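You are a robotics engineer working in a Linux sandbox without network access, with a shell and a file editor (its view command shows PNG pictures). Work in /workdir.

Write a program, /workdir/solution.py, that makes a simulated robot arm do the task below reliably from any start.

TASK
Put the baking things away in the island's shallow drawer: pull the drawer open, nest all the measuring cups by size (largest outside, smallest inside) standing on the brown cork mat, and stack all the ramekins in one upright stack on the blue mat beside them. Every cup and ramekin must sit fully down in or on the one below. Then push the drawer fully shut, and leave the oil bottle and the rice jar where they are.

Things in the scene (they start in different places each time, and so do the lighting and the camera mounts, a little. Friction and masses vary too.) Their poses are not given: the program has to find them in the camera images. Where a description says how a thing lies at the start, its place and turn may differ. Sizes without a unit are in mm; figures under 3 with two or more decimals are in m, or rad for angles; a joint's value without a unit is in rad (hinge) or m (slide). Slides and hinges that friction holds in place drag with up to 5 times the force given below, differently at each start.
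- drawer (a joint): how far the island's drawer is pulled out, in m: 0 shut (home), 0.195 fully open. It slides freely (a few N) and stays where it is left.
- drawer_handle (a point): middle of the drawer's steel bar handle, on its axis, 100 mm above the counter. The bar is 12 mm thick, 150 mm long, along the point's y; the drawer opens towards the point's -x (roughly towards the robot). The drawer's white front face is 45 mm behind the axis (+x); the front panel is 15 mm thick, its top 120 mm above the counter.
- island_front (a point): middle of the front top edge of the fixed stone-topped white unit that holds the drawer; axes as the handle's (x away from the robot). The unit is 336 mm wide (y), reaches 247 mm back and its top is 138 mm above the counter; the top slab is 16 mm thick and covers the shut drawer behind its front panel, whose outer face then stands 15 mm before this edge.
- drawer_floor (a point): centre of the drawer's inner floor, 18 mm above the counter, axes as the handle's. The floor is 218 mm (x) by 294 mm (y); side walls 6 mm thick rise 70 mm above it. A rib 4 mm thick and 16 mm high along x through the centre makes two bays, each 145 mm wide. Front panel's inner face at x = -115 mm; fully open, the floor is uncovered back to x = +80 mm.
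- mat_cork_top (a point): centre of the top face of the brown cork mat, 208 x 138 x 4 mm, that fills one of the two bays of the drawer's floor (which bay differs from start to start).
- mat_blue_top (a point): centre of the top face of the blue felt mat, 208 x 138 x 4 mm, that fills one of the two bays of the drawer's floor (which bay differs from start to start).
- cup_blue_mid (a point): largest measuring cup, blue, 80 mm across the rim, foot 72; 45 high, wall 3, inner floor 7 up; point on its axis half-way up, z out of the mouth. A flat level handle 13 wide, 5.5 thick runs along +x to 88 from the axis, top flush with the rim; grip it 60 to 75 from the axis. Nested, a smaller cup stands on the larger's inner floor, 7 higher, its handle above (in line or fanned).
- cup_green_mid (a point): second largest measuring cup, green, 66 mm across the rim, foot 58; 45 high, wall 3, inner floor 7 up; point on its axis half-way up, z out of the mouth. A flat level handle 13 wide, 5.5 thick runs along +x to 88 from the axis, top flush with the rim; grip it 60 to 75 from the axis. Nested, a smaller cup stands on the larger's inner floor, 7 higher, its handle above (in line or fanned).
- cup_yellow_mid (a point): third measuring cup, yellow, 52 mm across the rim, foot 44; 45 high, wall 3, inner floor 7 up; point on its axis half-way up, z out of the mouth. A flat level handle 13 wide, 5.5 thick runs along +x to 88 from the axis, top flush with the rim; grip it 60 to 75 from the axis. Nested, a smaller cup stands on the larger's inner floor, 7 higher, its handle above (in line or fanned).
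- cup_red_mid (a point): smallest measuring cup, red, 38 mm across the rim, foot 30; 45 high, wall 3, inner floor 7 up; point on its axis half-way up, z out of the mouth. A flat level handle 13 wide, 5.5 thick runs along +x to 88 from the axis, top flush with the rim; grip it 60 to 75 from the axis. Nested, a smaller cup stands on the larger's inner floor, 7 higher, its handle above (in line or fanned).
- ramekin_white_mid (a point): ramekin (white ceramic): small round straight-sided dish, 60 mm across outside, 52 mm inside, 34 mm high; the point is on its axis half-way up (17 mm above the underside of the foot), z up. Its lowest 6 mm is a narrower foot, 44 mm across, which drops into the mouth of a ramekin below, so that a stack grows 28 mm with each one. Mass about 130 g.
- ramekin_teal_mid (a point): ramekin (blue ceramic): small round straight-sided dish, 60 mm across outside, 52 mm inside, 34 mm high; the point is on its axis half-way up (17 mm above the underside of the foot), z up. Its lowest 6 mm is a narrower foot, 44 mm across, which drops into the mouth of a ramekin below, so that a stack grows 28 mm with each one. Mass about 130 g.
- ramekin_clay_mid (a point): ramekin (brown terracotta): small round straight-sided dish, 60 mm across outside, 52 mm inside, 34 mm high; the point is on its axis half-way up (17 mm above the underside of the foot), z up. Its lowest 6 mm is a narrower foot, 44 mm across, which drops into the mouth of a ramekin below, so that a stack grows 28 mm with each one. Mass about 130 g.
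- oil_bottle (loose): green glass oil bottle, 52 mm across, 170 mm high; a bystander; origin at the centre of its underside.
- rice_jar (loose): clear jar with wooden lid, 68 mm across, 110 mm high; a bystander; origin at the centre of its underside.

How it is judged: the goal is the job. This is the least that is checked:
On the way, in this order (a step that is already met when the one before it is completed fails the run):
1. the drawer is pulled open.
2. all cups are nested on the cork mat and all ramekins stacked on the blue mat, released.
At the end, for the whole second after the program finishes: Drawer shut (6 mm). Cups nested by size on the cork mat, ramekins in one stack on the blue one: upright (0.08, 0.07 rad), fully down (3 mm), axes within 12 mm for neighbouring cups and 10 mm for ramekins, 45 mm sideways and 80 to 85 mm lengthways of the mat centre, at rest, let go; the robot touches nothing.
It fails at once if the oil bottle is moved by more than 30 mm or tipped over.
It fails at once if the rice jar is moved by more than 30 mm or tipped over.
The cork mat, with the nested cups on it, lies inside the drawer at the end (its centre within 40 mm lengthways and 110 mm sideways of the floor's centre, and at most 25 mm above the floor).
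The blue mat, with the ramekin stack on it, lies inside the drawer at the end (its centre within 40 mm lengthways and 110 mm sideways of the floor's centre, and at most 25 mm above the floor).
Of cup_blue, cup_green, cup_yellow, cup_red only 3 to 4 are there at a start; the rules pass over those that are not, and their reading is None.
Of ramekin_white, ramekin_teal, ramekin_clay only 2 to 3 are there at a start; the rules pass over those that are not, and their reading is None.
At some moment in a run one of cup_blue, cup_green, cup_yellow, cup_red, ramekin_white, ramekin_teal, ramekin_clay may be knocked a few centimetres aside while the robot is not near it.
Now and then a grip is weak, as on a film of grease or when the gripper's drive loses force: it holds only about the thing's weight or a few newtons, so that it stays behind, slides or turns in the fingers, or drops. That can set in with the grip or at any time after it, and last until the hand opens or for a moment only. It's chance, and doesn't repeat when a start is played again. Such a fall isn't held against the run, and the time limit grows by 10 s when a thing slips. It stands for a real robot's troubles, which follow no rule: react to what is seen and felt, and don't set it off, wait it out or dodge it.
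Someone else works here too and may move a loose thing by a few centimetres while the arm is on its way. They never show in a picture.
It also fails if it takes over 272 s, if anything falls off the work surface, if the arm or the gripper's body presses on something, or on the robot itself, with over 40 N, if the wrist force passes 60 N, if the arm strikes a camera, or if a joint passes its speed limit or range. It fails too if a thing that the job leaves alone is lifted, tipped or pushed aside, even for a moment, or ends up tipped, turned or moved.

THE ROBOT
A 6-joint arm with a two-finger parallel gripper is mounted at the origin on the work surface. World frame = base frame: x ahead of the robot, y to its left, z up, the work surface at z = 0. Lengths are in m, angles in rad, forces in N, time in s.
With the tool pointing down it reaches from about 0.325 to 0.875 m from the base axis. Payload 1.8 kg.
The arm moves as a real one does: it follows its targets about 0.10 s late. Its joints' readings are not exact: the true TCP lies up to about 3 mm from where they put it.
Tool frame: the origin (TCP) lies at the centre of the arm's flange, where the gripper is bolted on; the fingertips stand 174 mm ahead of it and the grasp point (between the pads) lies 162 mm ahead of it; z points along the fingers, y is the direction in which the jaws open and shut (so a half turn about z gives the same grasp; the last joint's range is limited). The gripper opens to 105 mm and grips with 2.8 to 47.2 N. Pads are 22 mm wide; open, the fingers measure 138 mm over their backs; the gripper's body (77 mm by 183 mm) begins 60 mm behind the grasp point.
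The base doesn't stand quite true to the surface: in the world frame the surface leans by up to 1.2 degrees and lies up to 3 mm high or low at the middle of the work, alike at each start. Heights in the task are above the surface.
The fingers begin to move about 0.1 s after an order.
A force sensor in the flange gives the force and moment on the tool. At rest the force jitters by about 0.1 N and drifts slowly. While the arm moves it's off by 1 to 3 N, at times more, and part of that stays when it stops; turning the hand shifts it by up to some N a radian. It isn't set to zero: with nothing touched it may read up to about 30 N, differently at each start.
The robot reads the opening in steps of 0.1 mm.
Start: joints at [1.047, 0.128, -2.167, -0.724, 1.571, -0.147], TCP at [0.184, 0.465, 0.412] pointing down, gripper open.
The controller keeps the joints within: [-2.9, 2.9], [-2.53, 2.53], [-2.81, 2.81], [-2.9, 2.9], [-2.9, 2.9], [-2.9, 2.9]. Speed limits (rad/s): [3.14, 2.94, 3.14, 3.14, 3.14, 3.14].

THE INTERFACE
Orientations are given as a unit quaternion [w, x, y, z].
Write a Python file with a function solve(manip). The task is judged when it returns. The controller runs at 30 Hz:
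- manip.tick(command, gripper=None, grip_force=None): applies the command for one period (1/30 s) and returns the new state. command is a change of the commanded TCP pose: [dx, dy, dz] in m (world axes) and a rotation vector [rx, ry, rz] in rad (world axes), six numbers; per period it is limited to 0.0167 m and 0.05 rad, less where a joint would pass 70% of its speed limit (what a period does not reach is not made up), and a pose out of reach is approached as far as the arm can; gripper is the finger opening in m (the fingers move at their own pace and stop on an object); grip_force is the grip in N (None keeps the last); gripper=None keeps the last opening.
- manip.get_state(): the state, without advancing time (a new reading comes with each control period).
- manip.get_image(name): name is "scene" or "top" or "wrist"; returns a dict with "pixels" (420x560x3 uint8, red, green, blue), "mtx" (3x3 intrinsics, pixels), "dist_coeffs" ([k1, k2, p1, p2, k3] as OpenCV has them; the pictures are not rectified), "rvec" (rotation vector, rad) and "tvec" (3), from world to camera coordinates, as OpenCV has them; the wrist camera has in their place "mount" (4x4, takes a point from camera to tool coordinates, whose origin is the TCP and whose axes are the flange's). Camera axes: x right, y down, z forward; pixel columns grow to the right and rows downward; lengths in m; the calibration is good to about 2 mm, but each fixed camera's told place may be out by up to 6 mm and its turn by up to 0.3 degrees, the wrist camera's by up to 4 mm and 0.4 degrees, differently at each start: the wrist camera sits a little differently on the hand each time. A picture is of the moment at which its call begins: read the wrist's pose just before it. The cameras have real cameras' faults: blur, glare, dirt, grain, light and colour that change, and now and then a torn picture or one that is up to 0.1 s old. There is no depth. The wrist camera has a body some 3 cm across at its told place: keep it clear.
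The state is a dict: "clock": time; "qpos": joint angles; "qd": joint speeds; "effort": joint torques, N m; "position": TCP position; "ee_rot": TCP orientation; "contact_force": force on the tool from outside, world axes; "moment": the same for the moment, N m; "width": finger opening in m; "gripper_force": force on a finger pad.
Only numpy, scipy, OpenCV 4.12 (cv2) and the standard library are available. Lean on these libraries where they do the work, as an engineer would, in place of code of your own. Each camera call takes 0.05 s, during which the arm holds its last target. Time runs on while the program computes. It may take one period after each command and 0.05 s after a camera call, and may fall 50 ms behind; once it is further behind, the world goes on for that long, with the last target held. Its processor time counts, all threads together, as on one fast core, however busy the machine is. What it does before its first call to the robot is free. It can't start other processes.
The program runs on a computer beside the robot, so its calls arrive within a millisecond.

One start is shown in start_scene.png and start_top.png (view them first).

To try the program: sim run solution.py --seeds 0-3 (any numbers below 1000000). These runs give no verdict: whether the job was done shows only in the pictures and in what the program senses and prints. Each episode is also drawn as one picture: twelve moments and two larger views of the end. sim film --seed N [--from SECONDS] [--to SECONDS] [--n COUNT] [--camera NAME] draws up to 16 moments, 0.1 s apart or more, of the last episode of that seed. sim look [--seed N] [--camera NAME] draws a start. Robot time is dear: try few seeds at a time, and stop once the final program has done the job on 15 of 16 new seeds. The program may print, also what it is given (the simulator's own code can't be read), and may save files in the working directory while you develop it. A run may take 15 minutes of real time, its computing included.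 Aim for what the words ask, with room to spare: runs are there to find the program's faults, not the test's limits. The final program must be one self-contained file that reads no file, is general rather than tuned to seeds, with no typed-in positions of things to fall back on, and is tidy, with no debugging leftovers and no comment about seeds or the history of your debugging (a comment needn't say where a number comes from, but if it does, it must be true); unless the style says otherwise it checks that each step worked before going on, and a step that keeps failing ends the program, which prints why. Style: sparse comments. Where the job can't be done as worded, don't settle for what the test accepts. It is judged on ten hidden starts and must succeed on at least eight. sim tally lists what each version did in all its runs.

```bash
cd /workdir; ls -la; sim --help; nproc; python3 -V
```

View /workdir/start_scene.png

View /workdir/start_top.png

```text
total 520
drwxr-xr-x  3 agent agent   4096 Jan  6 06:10 .
drwxr-xr-x 23 root  root    4096 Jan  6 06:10 ..
drwxr-xr-x  2 agent agent   4096 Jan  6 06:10 pics
-rw-r--r--  1 agent agent 303053 Jan  1  1970 start_scene.png
-rw-r--r--  1 agent agent 213305 Jan  1  1970 start_top.png
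usage: sim [-h] {run,look,film,tally} ...

positional arguments:
  {run,look,film,tally}

options:
  -h, --help            show this help message and exit
4
Python 3.13.15
```

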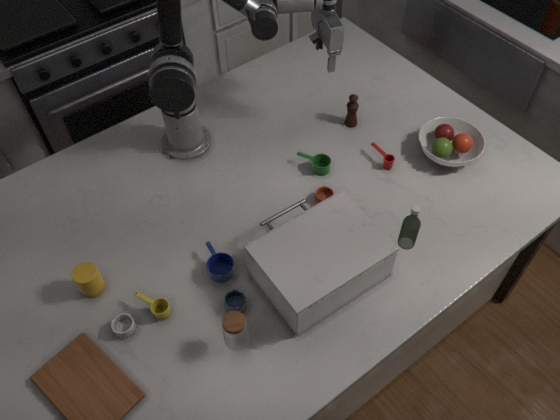

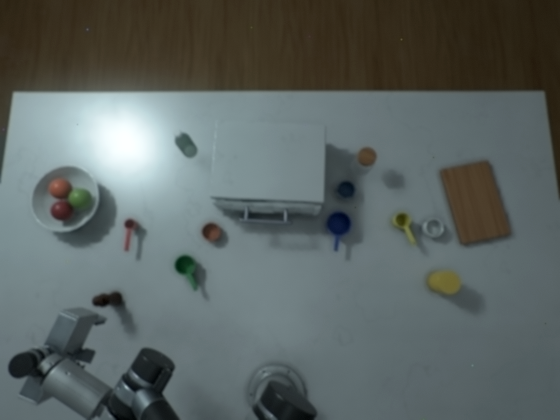

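```bash
cd /workdir; for c in run look film tally; do sim $c -h; done; ls pics; python3 -c "import cv2,scipy,numpy;print(cv2.__version__,scipy.__version__,numpy.__version__)"; pip list 2>/dev/null
```

```bash
cd /workdir; time sim look --seed 1; sim look --seed 1 --camera wrist; ls pics
```

```text
usage: sim run [-h] [--seeds SEEDS] [--film] program

positional arguments:
  program

options:
  -h, --help     show this help message and exit
  --seeds SEEDS
  --film
usage: sim look [-h] [--seed SEED] [--camera CAMERA]

options:
  -h, --help       show this help message and exit
  --seed SEED
  --camera CAMERA
usage: sim film [-h] [--seed SEED] [--from START] [--to STOP] [--n N]
                [--camera CAMERA]

options:
  -h, --help       show this help message and exit
  --seed SEED
  --from START
  --to STOP
  --n N
  --camera CAMERA
usage: sim tally [-h] [program]

positional arguments:
  program

options:
  -h, --help  show this help message and exit
4.12.0 1.16.1 2.3.5
```

```text
picture: /workdir/pics/look_1.png
picture: /workdir/pics/look_2.png
look_1.png
look_2.png

real	0m10.352s
user	0m0.096s
sys	0m0.041s
```

View /workdir/pics/look_1.png

View /workdir/pics/look_2.png

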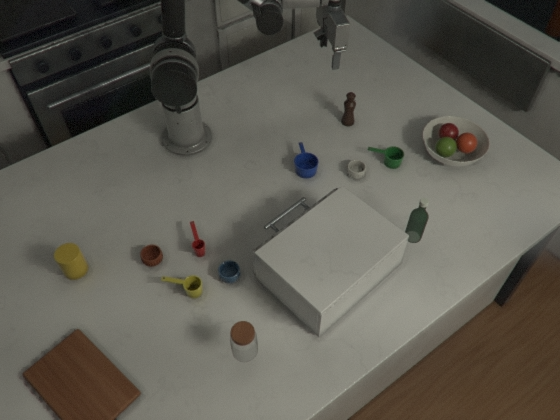

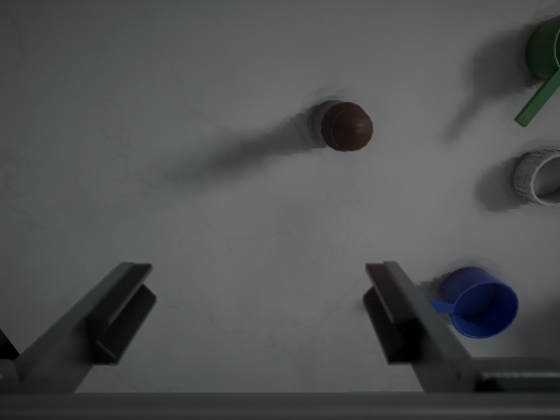

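```bash
cd /workdir; mkdir -p d; cat > probe.py <<'E'
import numpy as np, pickle, time, os
def solve(m):
    s=m.get_state(); print(s)
    o={}
    for n in ('scene','top','wrist'):
        o[n]=m.get_image(n); print(n,{k:v for k,v in o[n].items() if k!='pixels'})
    o['s']=s
    pickle.dump(o,open('d/p_%d.pkl'%(time.time_ns()),'wb'))
    print(os.getcwd(), os.environ, dir(m))
E
sed -i 's/, os.environ, dir(m)//' probe.py
time sim run probe.py --seeds 0-1; ls d pics
```

```text
seed 0: ran (1.45 s)
  peaks (forces smoothed over 0.04 s; joint_speed as a share of its limit): {'wrist_N': 0.01, 'joint_speed': 0.0}
  printed:
    {'clock': 0.0, 'qpos': array([ 1.04729377,  0.12880818, -2.16789049, -0.72374176,  1.57079787,
           -0.14670337]), 'qd': array([ 1.32707196e-03, -8.25256266e-04, -2.86852601e-03, -1.45207774e-03,
           -2.30693273e-03, -9.48088095e-05]), 'effort': array([ 1.39268710e-01, -2.56255809e+01,  1.92252508e+01, -3.28665551e+00,
            3.09829572e-03,  1.91888798e-03]), 'position': array([0.18386351, 0.46475622, 0.41158255]), 'ee_rot': array([ 4.69479550e-04,  8.27026147e-01,  5.62162418e-01, -9.72940627e-04]), 'contact_force': array([  6.5281581 ,  12.48395516, -20.90659487]), 'moment': array([ 0.30700931, -0.38518922, -0.1335984 ]), 'gripper_force': 0.0, 'width': 0.105376}
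    scene {'mtx': array([[537.71666667,   0.        , 285.21666667],
           [  0.        , 537.71666667, 222.56666667],
           [  0.        ,   0.        ,   1.        ]]), 'dist_coeffs': array([-0.0057,  0.    ,  0.    ,  0.    ,  0.    ]), 'rvec': array([ 2.28083059,  1.16675162, -0.36822792]), 'tvec': array([-0.32643378, -0.30863454,  1.8819636 ])}
    top {'mtx': array([[372.89,   0.  , 279.5 ],
           [  0.  , 372.89, 209.5 ],
           [  0.  ,   0.  ,   1.  ]]), 'dist_coeffs': array([-0.05,  0.06,  0.  ,  0.  ,  0.  ]), 'rvec': array([ 2.08146553, -2.13554677,  0.23121921]), 'tvec': array([-0.00325487,  0.58031401,  1.12295822])}
    wrist {'mtx': array([[344.56625,   0.     , 283.035  ],
           [  0.     , 344.18125, 212.25625],
           [  0.     ,   0.     ,   1.     ]]), 'dist_coeffs': array([-5.146e-02,  5.475e-02, -4.000e-05,  1.700e-04, -1.769e-02]), 'mount': array([[ 2.12788608e-04, -9.53105835e-01, -3.02637114e-01,
             8.38013824e-02],
           [ 9.99999471e-01,  5.07513787e-04, -8.95216894e-04,
             9.99552664e-03],
           [ 1.00682895e-03, -3.02636763e-01,  9.53105438e-01,
             2.03211244e-02],
           [ 0.00000000e+00,  0.00000000e+00,  0.00000000e+00,
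             1.00000000e+00]])}
    /workdir
seed 1: ran (1.45 s)
  peaks (forces smoothed over 0.04 s; joint_speed as a share of its limit): {'wrist_N': 0.01, 'joint_speed': 0.0}
  printed:
    {'clock': 0.0, 'qpos': array([ 1.04729534,  0.12880961, -2.16789268, -0.72374333,  1.57079832,
           -0.14669922]), 'qd': array([-0.00060457,  0.00053642, -0.00245654, -0.00040578,  0.00306822,
            0.00234248]), 'effort': array([ 1.40252998e-01, -2.56315329e+01,  1.92274973e+01, -3.28598144e+00,
            8.11400976e-03,  4.33012508e-03]), 'position': array([0.18386262, 0.46475626, 0.41158119]), 'ee_rot': array([ 4.69732291e-04,  8.27026873e-01,  5.62161349e-01, -9.73966047e-04]), 'contact_force': array([  1.84161681, -11.94635432,  -5.39226332]), 'moment': array([-0.12773602,  0.04896635, -0.14430752]), 'gripper_force': 0.0, 'width': 0.105376}
    scene {'mtx': array([[537.71666667,   0.        , 285.21666667],
           [  0.        , 537.71666667, 222.56666667],
           [  0.        ,   0.        ,   1.        ]]), 'dist_coeffs': array([-0.0057,  0.    ,  0.    ,  0.    ,  0.    ]), 'rvec': array([ 2.27018739,  1.13470066, -0.36572886]), 'tvec': array([-0.34417504, -0.29864337,  1.86143342])}
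    top {'mtx': array([[372.89,   0.  , 279.5 ],
           [  0.  , 372.89, 209.5 ],
           [  0.  ,   0.  ,   1.  ]]), 'dist_coeffs': array([-0.05,  0.06,  0.  ,  0.  ,  0.  ]), 'rvec': array([ 2.05826084, -2.14439275,  0.23287998]), 'tvec': array([0.02063471, 0.57605826, 1.14266881])}
    wrist {'mtx': array([[344.56625,   0.     , 283.035  ],
           [  0.     , 344.18125, 212.25625],
           [  0.     ,   0.     ,   1.     ]]), 'dist_coeffs': array([-5.146e-02,  5.475e-02, -4.000e-05,  1.700e-04, -1.769e-02]), 'mount': array([[ 2.12788608e-04, -9.53105835e-01, -3.02637114e-01,
             8.38014007e-02],
           [ 9.99999471e-01,  5.07513787e-04, -8.95216894e-04,
             9.99448681e-03],
           [ 1.00682895e-03, -3.02636763e-01,  9.53105438e-01,
             2.03226706e-02],
           [ 0.00000000e+00,  0.00000000e+00,  0.00000000e+00,
             1.00000000e+00]])}
    /workdir
2 run
d:
p_1799215925781008694.pkl
p_1799215930897986589.pkl

pics:
look_1.png
look_2.png

real	0m16.146s
user	0m0.106s
sys	0m0.042s
```

```bash
cd /workdir; cat > probe.py <<'E'
import numpy as np, pickle, time, os
def solve(m):
    s=m.get_state()
    o={}
    for n in ('scene','top','wrist'):
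        o[n]=m.get_image(n)
    o['s']=s
    pickle.dump(o,open('d/p_%d.pkl'%(time.time_ns()),'wb'))
E
time sim run probe.py --seeds 2-11 | tail -3
cat > mont.py <<'E'
import pickle,glob,cv2,numpy as np
fs=sorted(glob.glob('d/p_*.pkl'))
for cam in ('top','scene'):
    ims=[pickle.load(open(f,'rb'))[cam]['pixels'][:,:,::-1] for f in fs]
    cv2.imwrite(f'pics/m_{cam}.png',np.vstack([np.hstack(ims[i:i+3]) for i in range(0,12,3)]))
E
python3 mont.py
```

View /workdir/pics/m_top.png

View /workdir/pics/m_scene.png

```text
seed 11: ran (1.45 s)
  peaks (forces smoothed over 0.04 s; joint_speed as a share of its limit): {'wrist_N': 0.01, 'joint_speed': 0.0}
10 run

real	1m4.879s
user	0m0.080s
sys	0m0.052s
```

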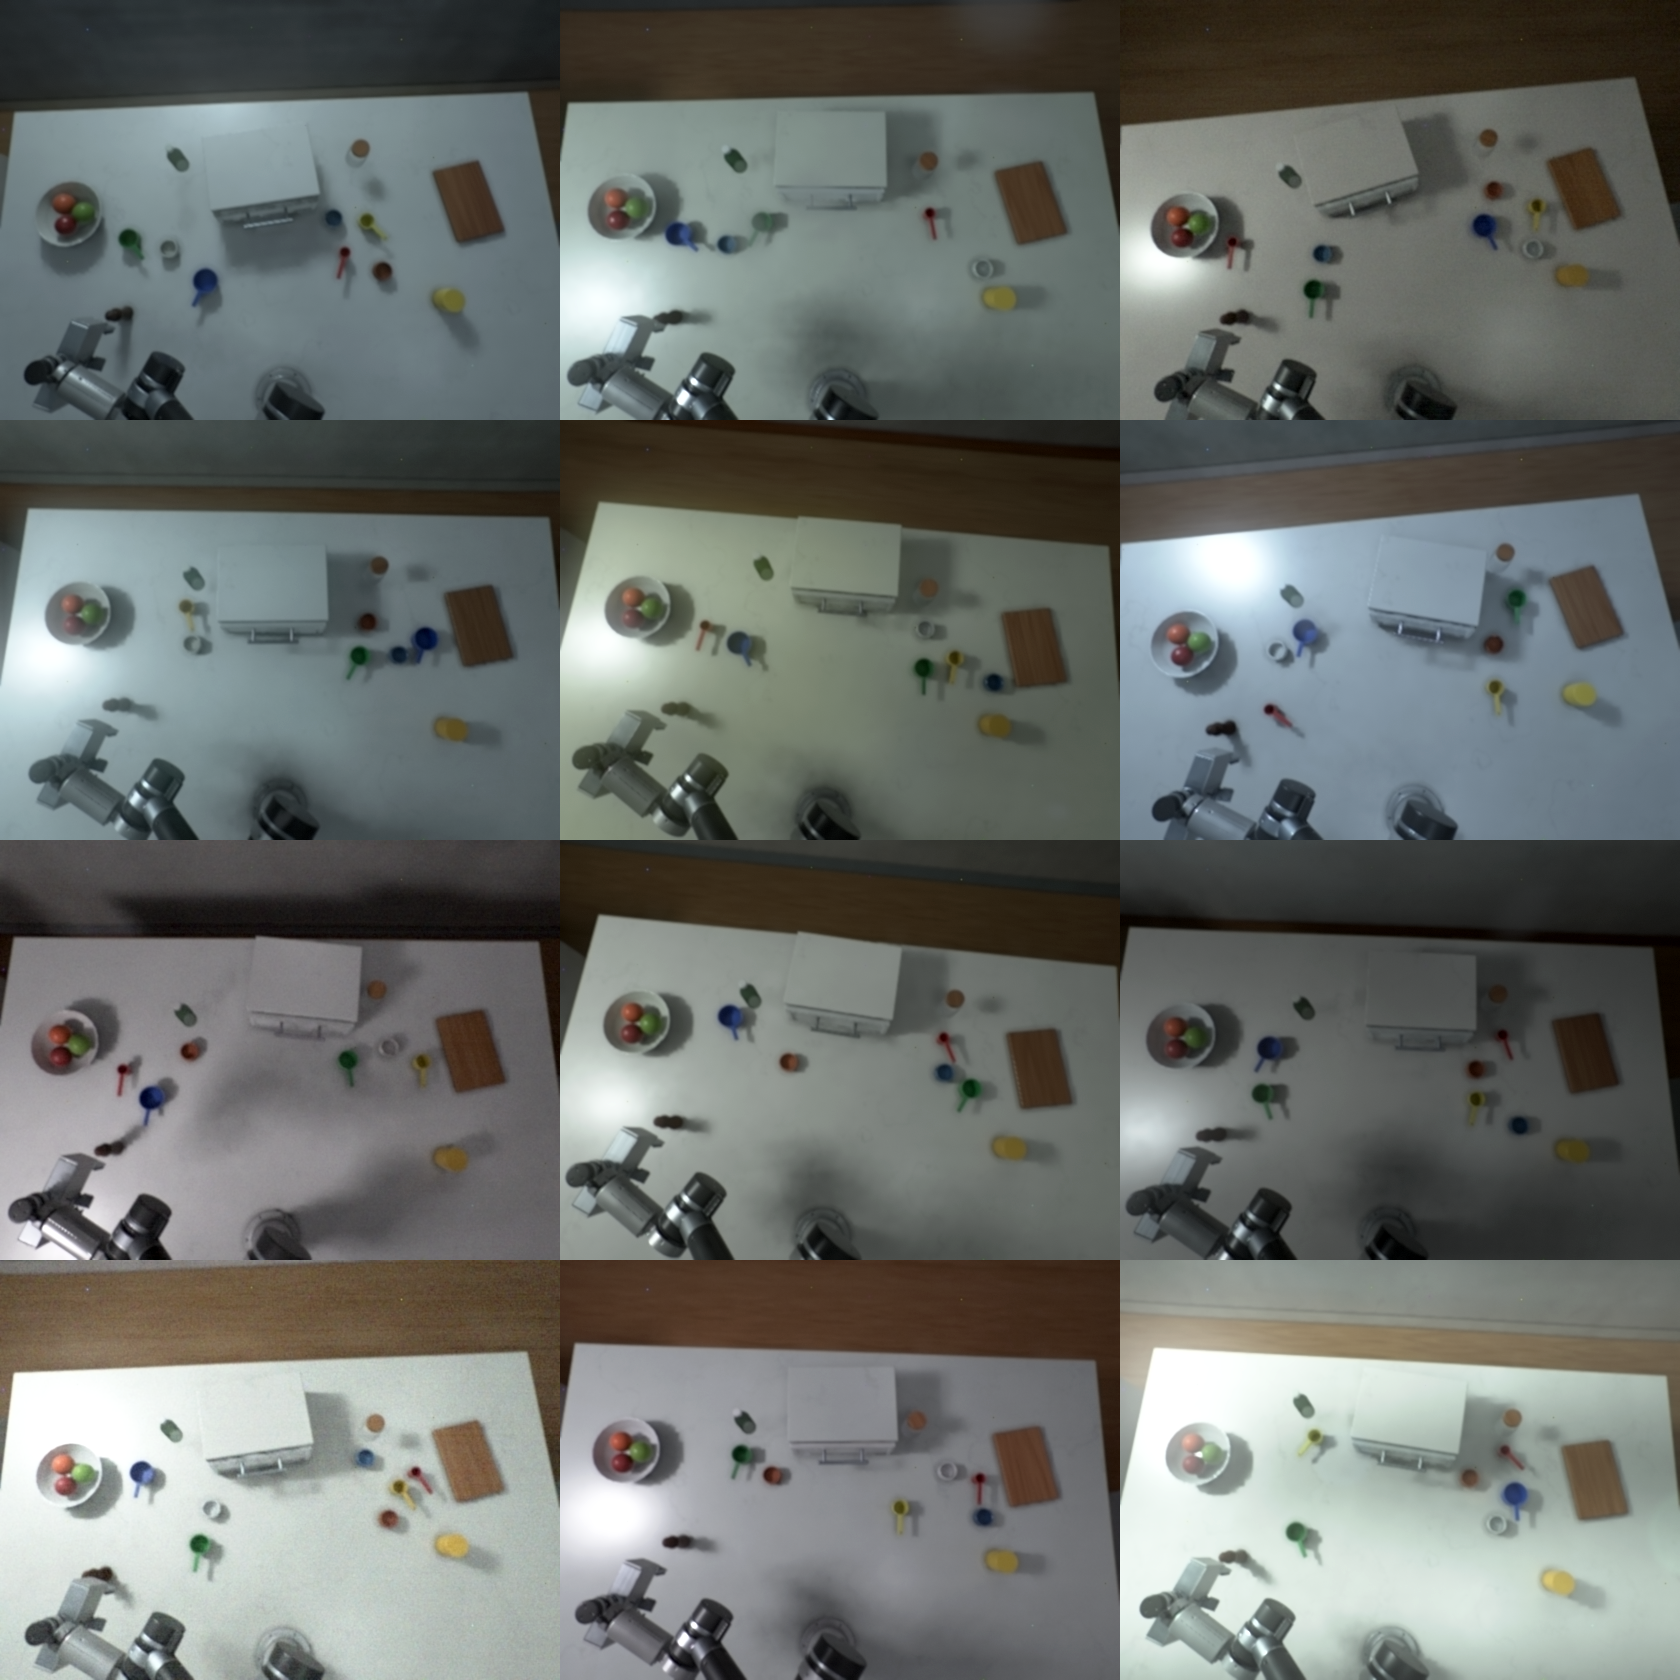

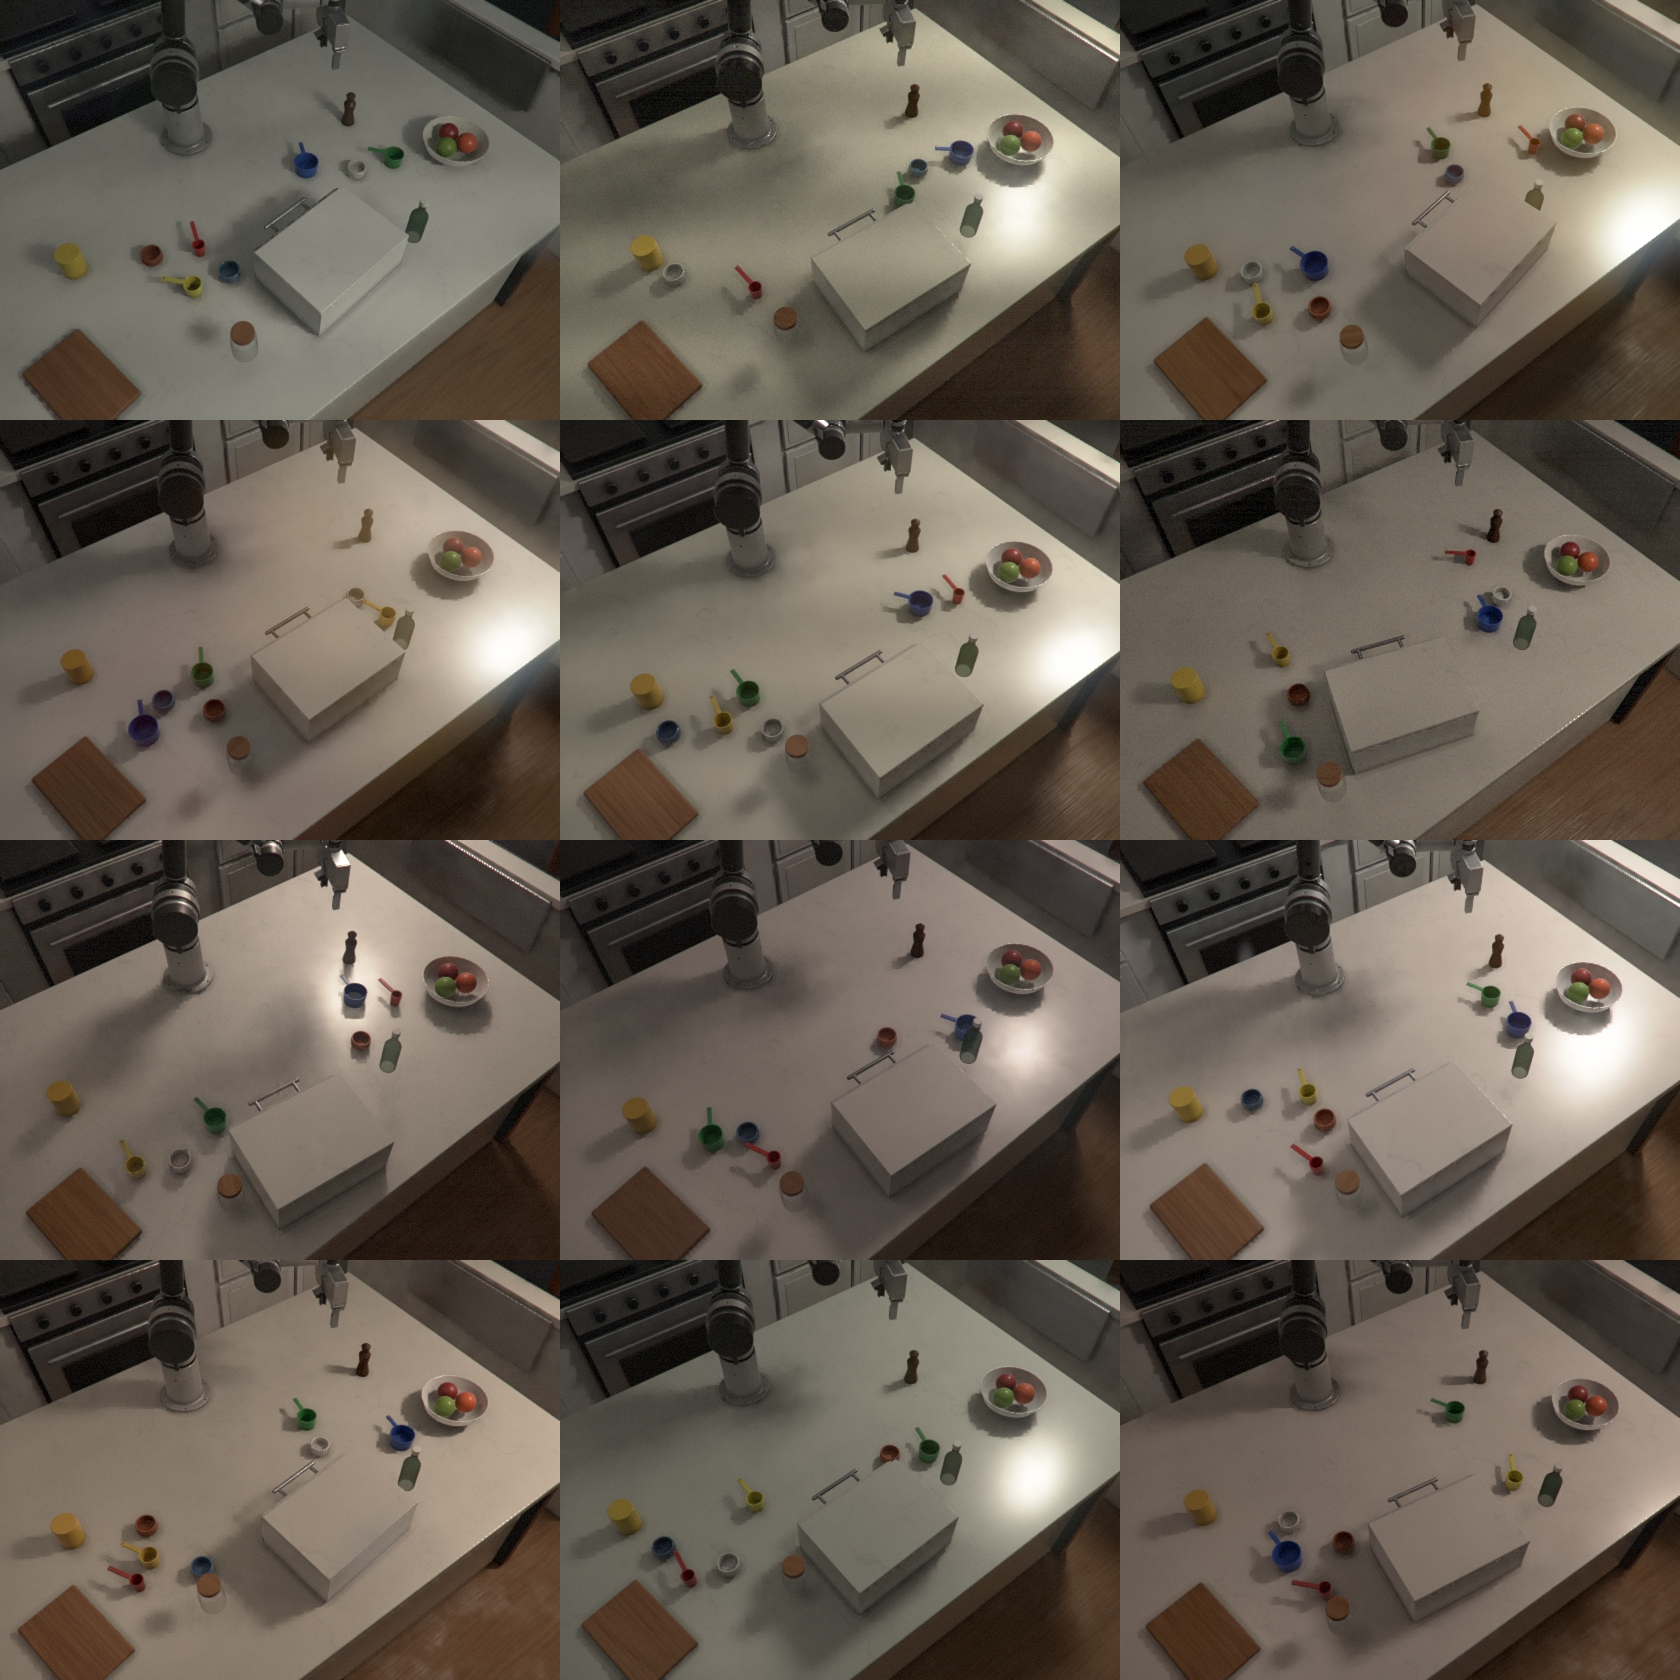

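```bash
cd /workdir; cat > mont2.py <<'E'
import pickle,glob,cv2,numpy as np
fs=sorted(glob.glob('d/p_*.pkl'))
ims=[pickle.load(open(f,'rb'))['wrist']['pixels'][:,:,::-1] for f in fs]
cv2.imwrite(f'pics/m_w.png',np.vstack([np.hstack(ims[i:i+3]) for i in range(0,12,3)]))
g=lambda i:cv2.resize((255*(i/255.)**0.6).astype('uint8'),None,fx=4,fy=4,interpolation=cv2.INTER_CUBIC)
cv2.imwrite(f'pics/m_z.png',np.vstack([np.hstack([g(ims[i][240:380,60:200]),g(ims[i][240:380,330:470])]) for i in (0,4,9)]))
for f in fs:
    o=pickle.load(open(f,'rb'));
    print(o['wrist']['mount'][:3,3],o['wrist']['mtx'][0],[(-cv2.Rodrigues(o[c]['rvec'])[0].T@o[c]['tvec']).round(2) for c in ('top','scene')])
E
python3 mont2.py
```

View /workdir/pics/m_w.png

View /workdir/pics/m_z.png

```text
[0.0838014  0.00999449 0.02032267] [344.56625   0.      283.035  ] [array([ 0.31, -0.  ,  1.24]), array([ 1.28, -0.55,  1.31])]
[0.08380138 0.00999553 0.02032112] [344.56625   0.      283.035  ] [array([ 0.33, -0.01,  1.22]), array([ 1.28, -0.53,  1.35])]
[0.08380283 0.00999129 0.02032547] [344.56625   0.      283.035  ] [array([0.32, 0.02, 1.25]), array([ 1.3 , -0.52,  1.34])]
[0.08380221 0.00999419 0.02032199] [344.56625   0.      283.035  ] [array([ 0.33, -0.  ,  1.25]), array([ 1.3 , -0.54,  1.34])]
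[0.08380072 0.00999515 0.02032261] [344.56625   0.      283.035  ] [array([ 0.31, -0.01,  1.25]), array([ 1.29, -0.51,  1.34])]
[0.08380296 0.00999189 0.02032441] [344.56625   0.      283.035  ] [array([0.32, 0.01, 1.23]), array([ 1.28, -0.54,  1.34])]
[0.08380163 0.00999455 0.02032226] [344.56625   0.      283.035  ] [array([ 0.35, -0.02,  1.24]), array([ 1.28, -0.54,  1.35])]
[0.08380111 0.00999458 0.02032294] [344.56625   0.      283.035  ] [array([ 0.31, -0.01,  1.23]), array([ 1.27, -0.55,  1.31])]
[0.08380334 0.00999105 0.02032512] [344.56625   0.      283.035  ] [array([0.34, 0.01, 1.24]), array([ 1.31, -0.53,  1.31])]
[0.08380041 0.00999305 0.02032618] [344.56625   0.      283.035  ] [array([ 0.32, -0.  ,  1.25]), array([ 1.29, -0.52,  1.33])]
[0.08380108 0.00999485 0.02032256] [344.56625   0.      283.035  ] [array([ 0.35, -0.01,  1.25]), array([ 1.28, -0.53,  1.34])]
[0.08380209 0.00999161 0.02032601] [344.56625   0.      283.035  ] [array([ 0.32, -0.01,  1.25]), array([ 1.27, -0.51,  1.34])]
```

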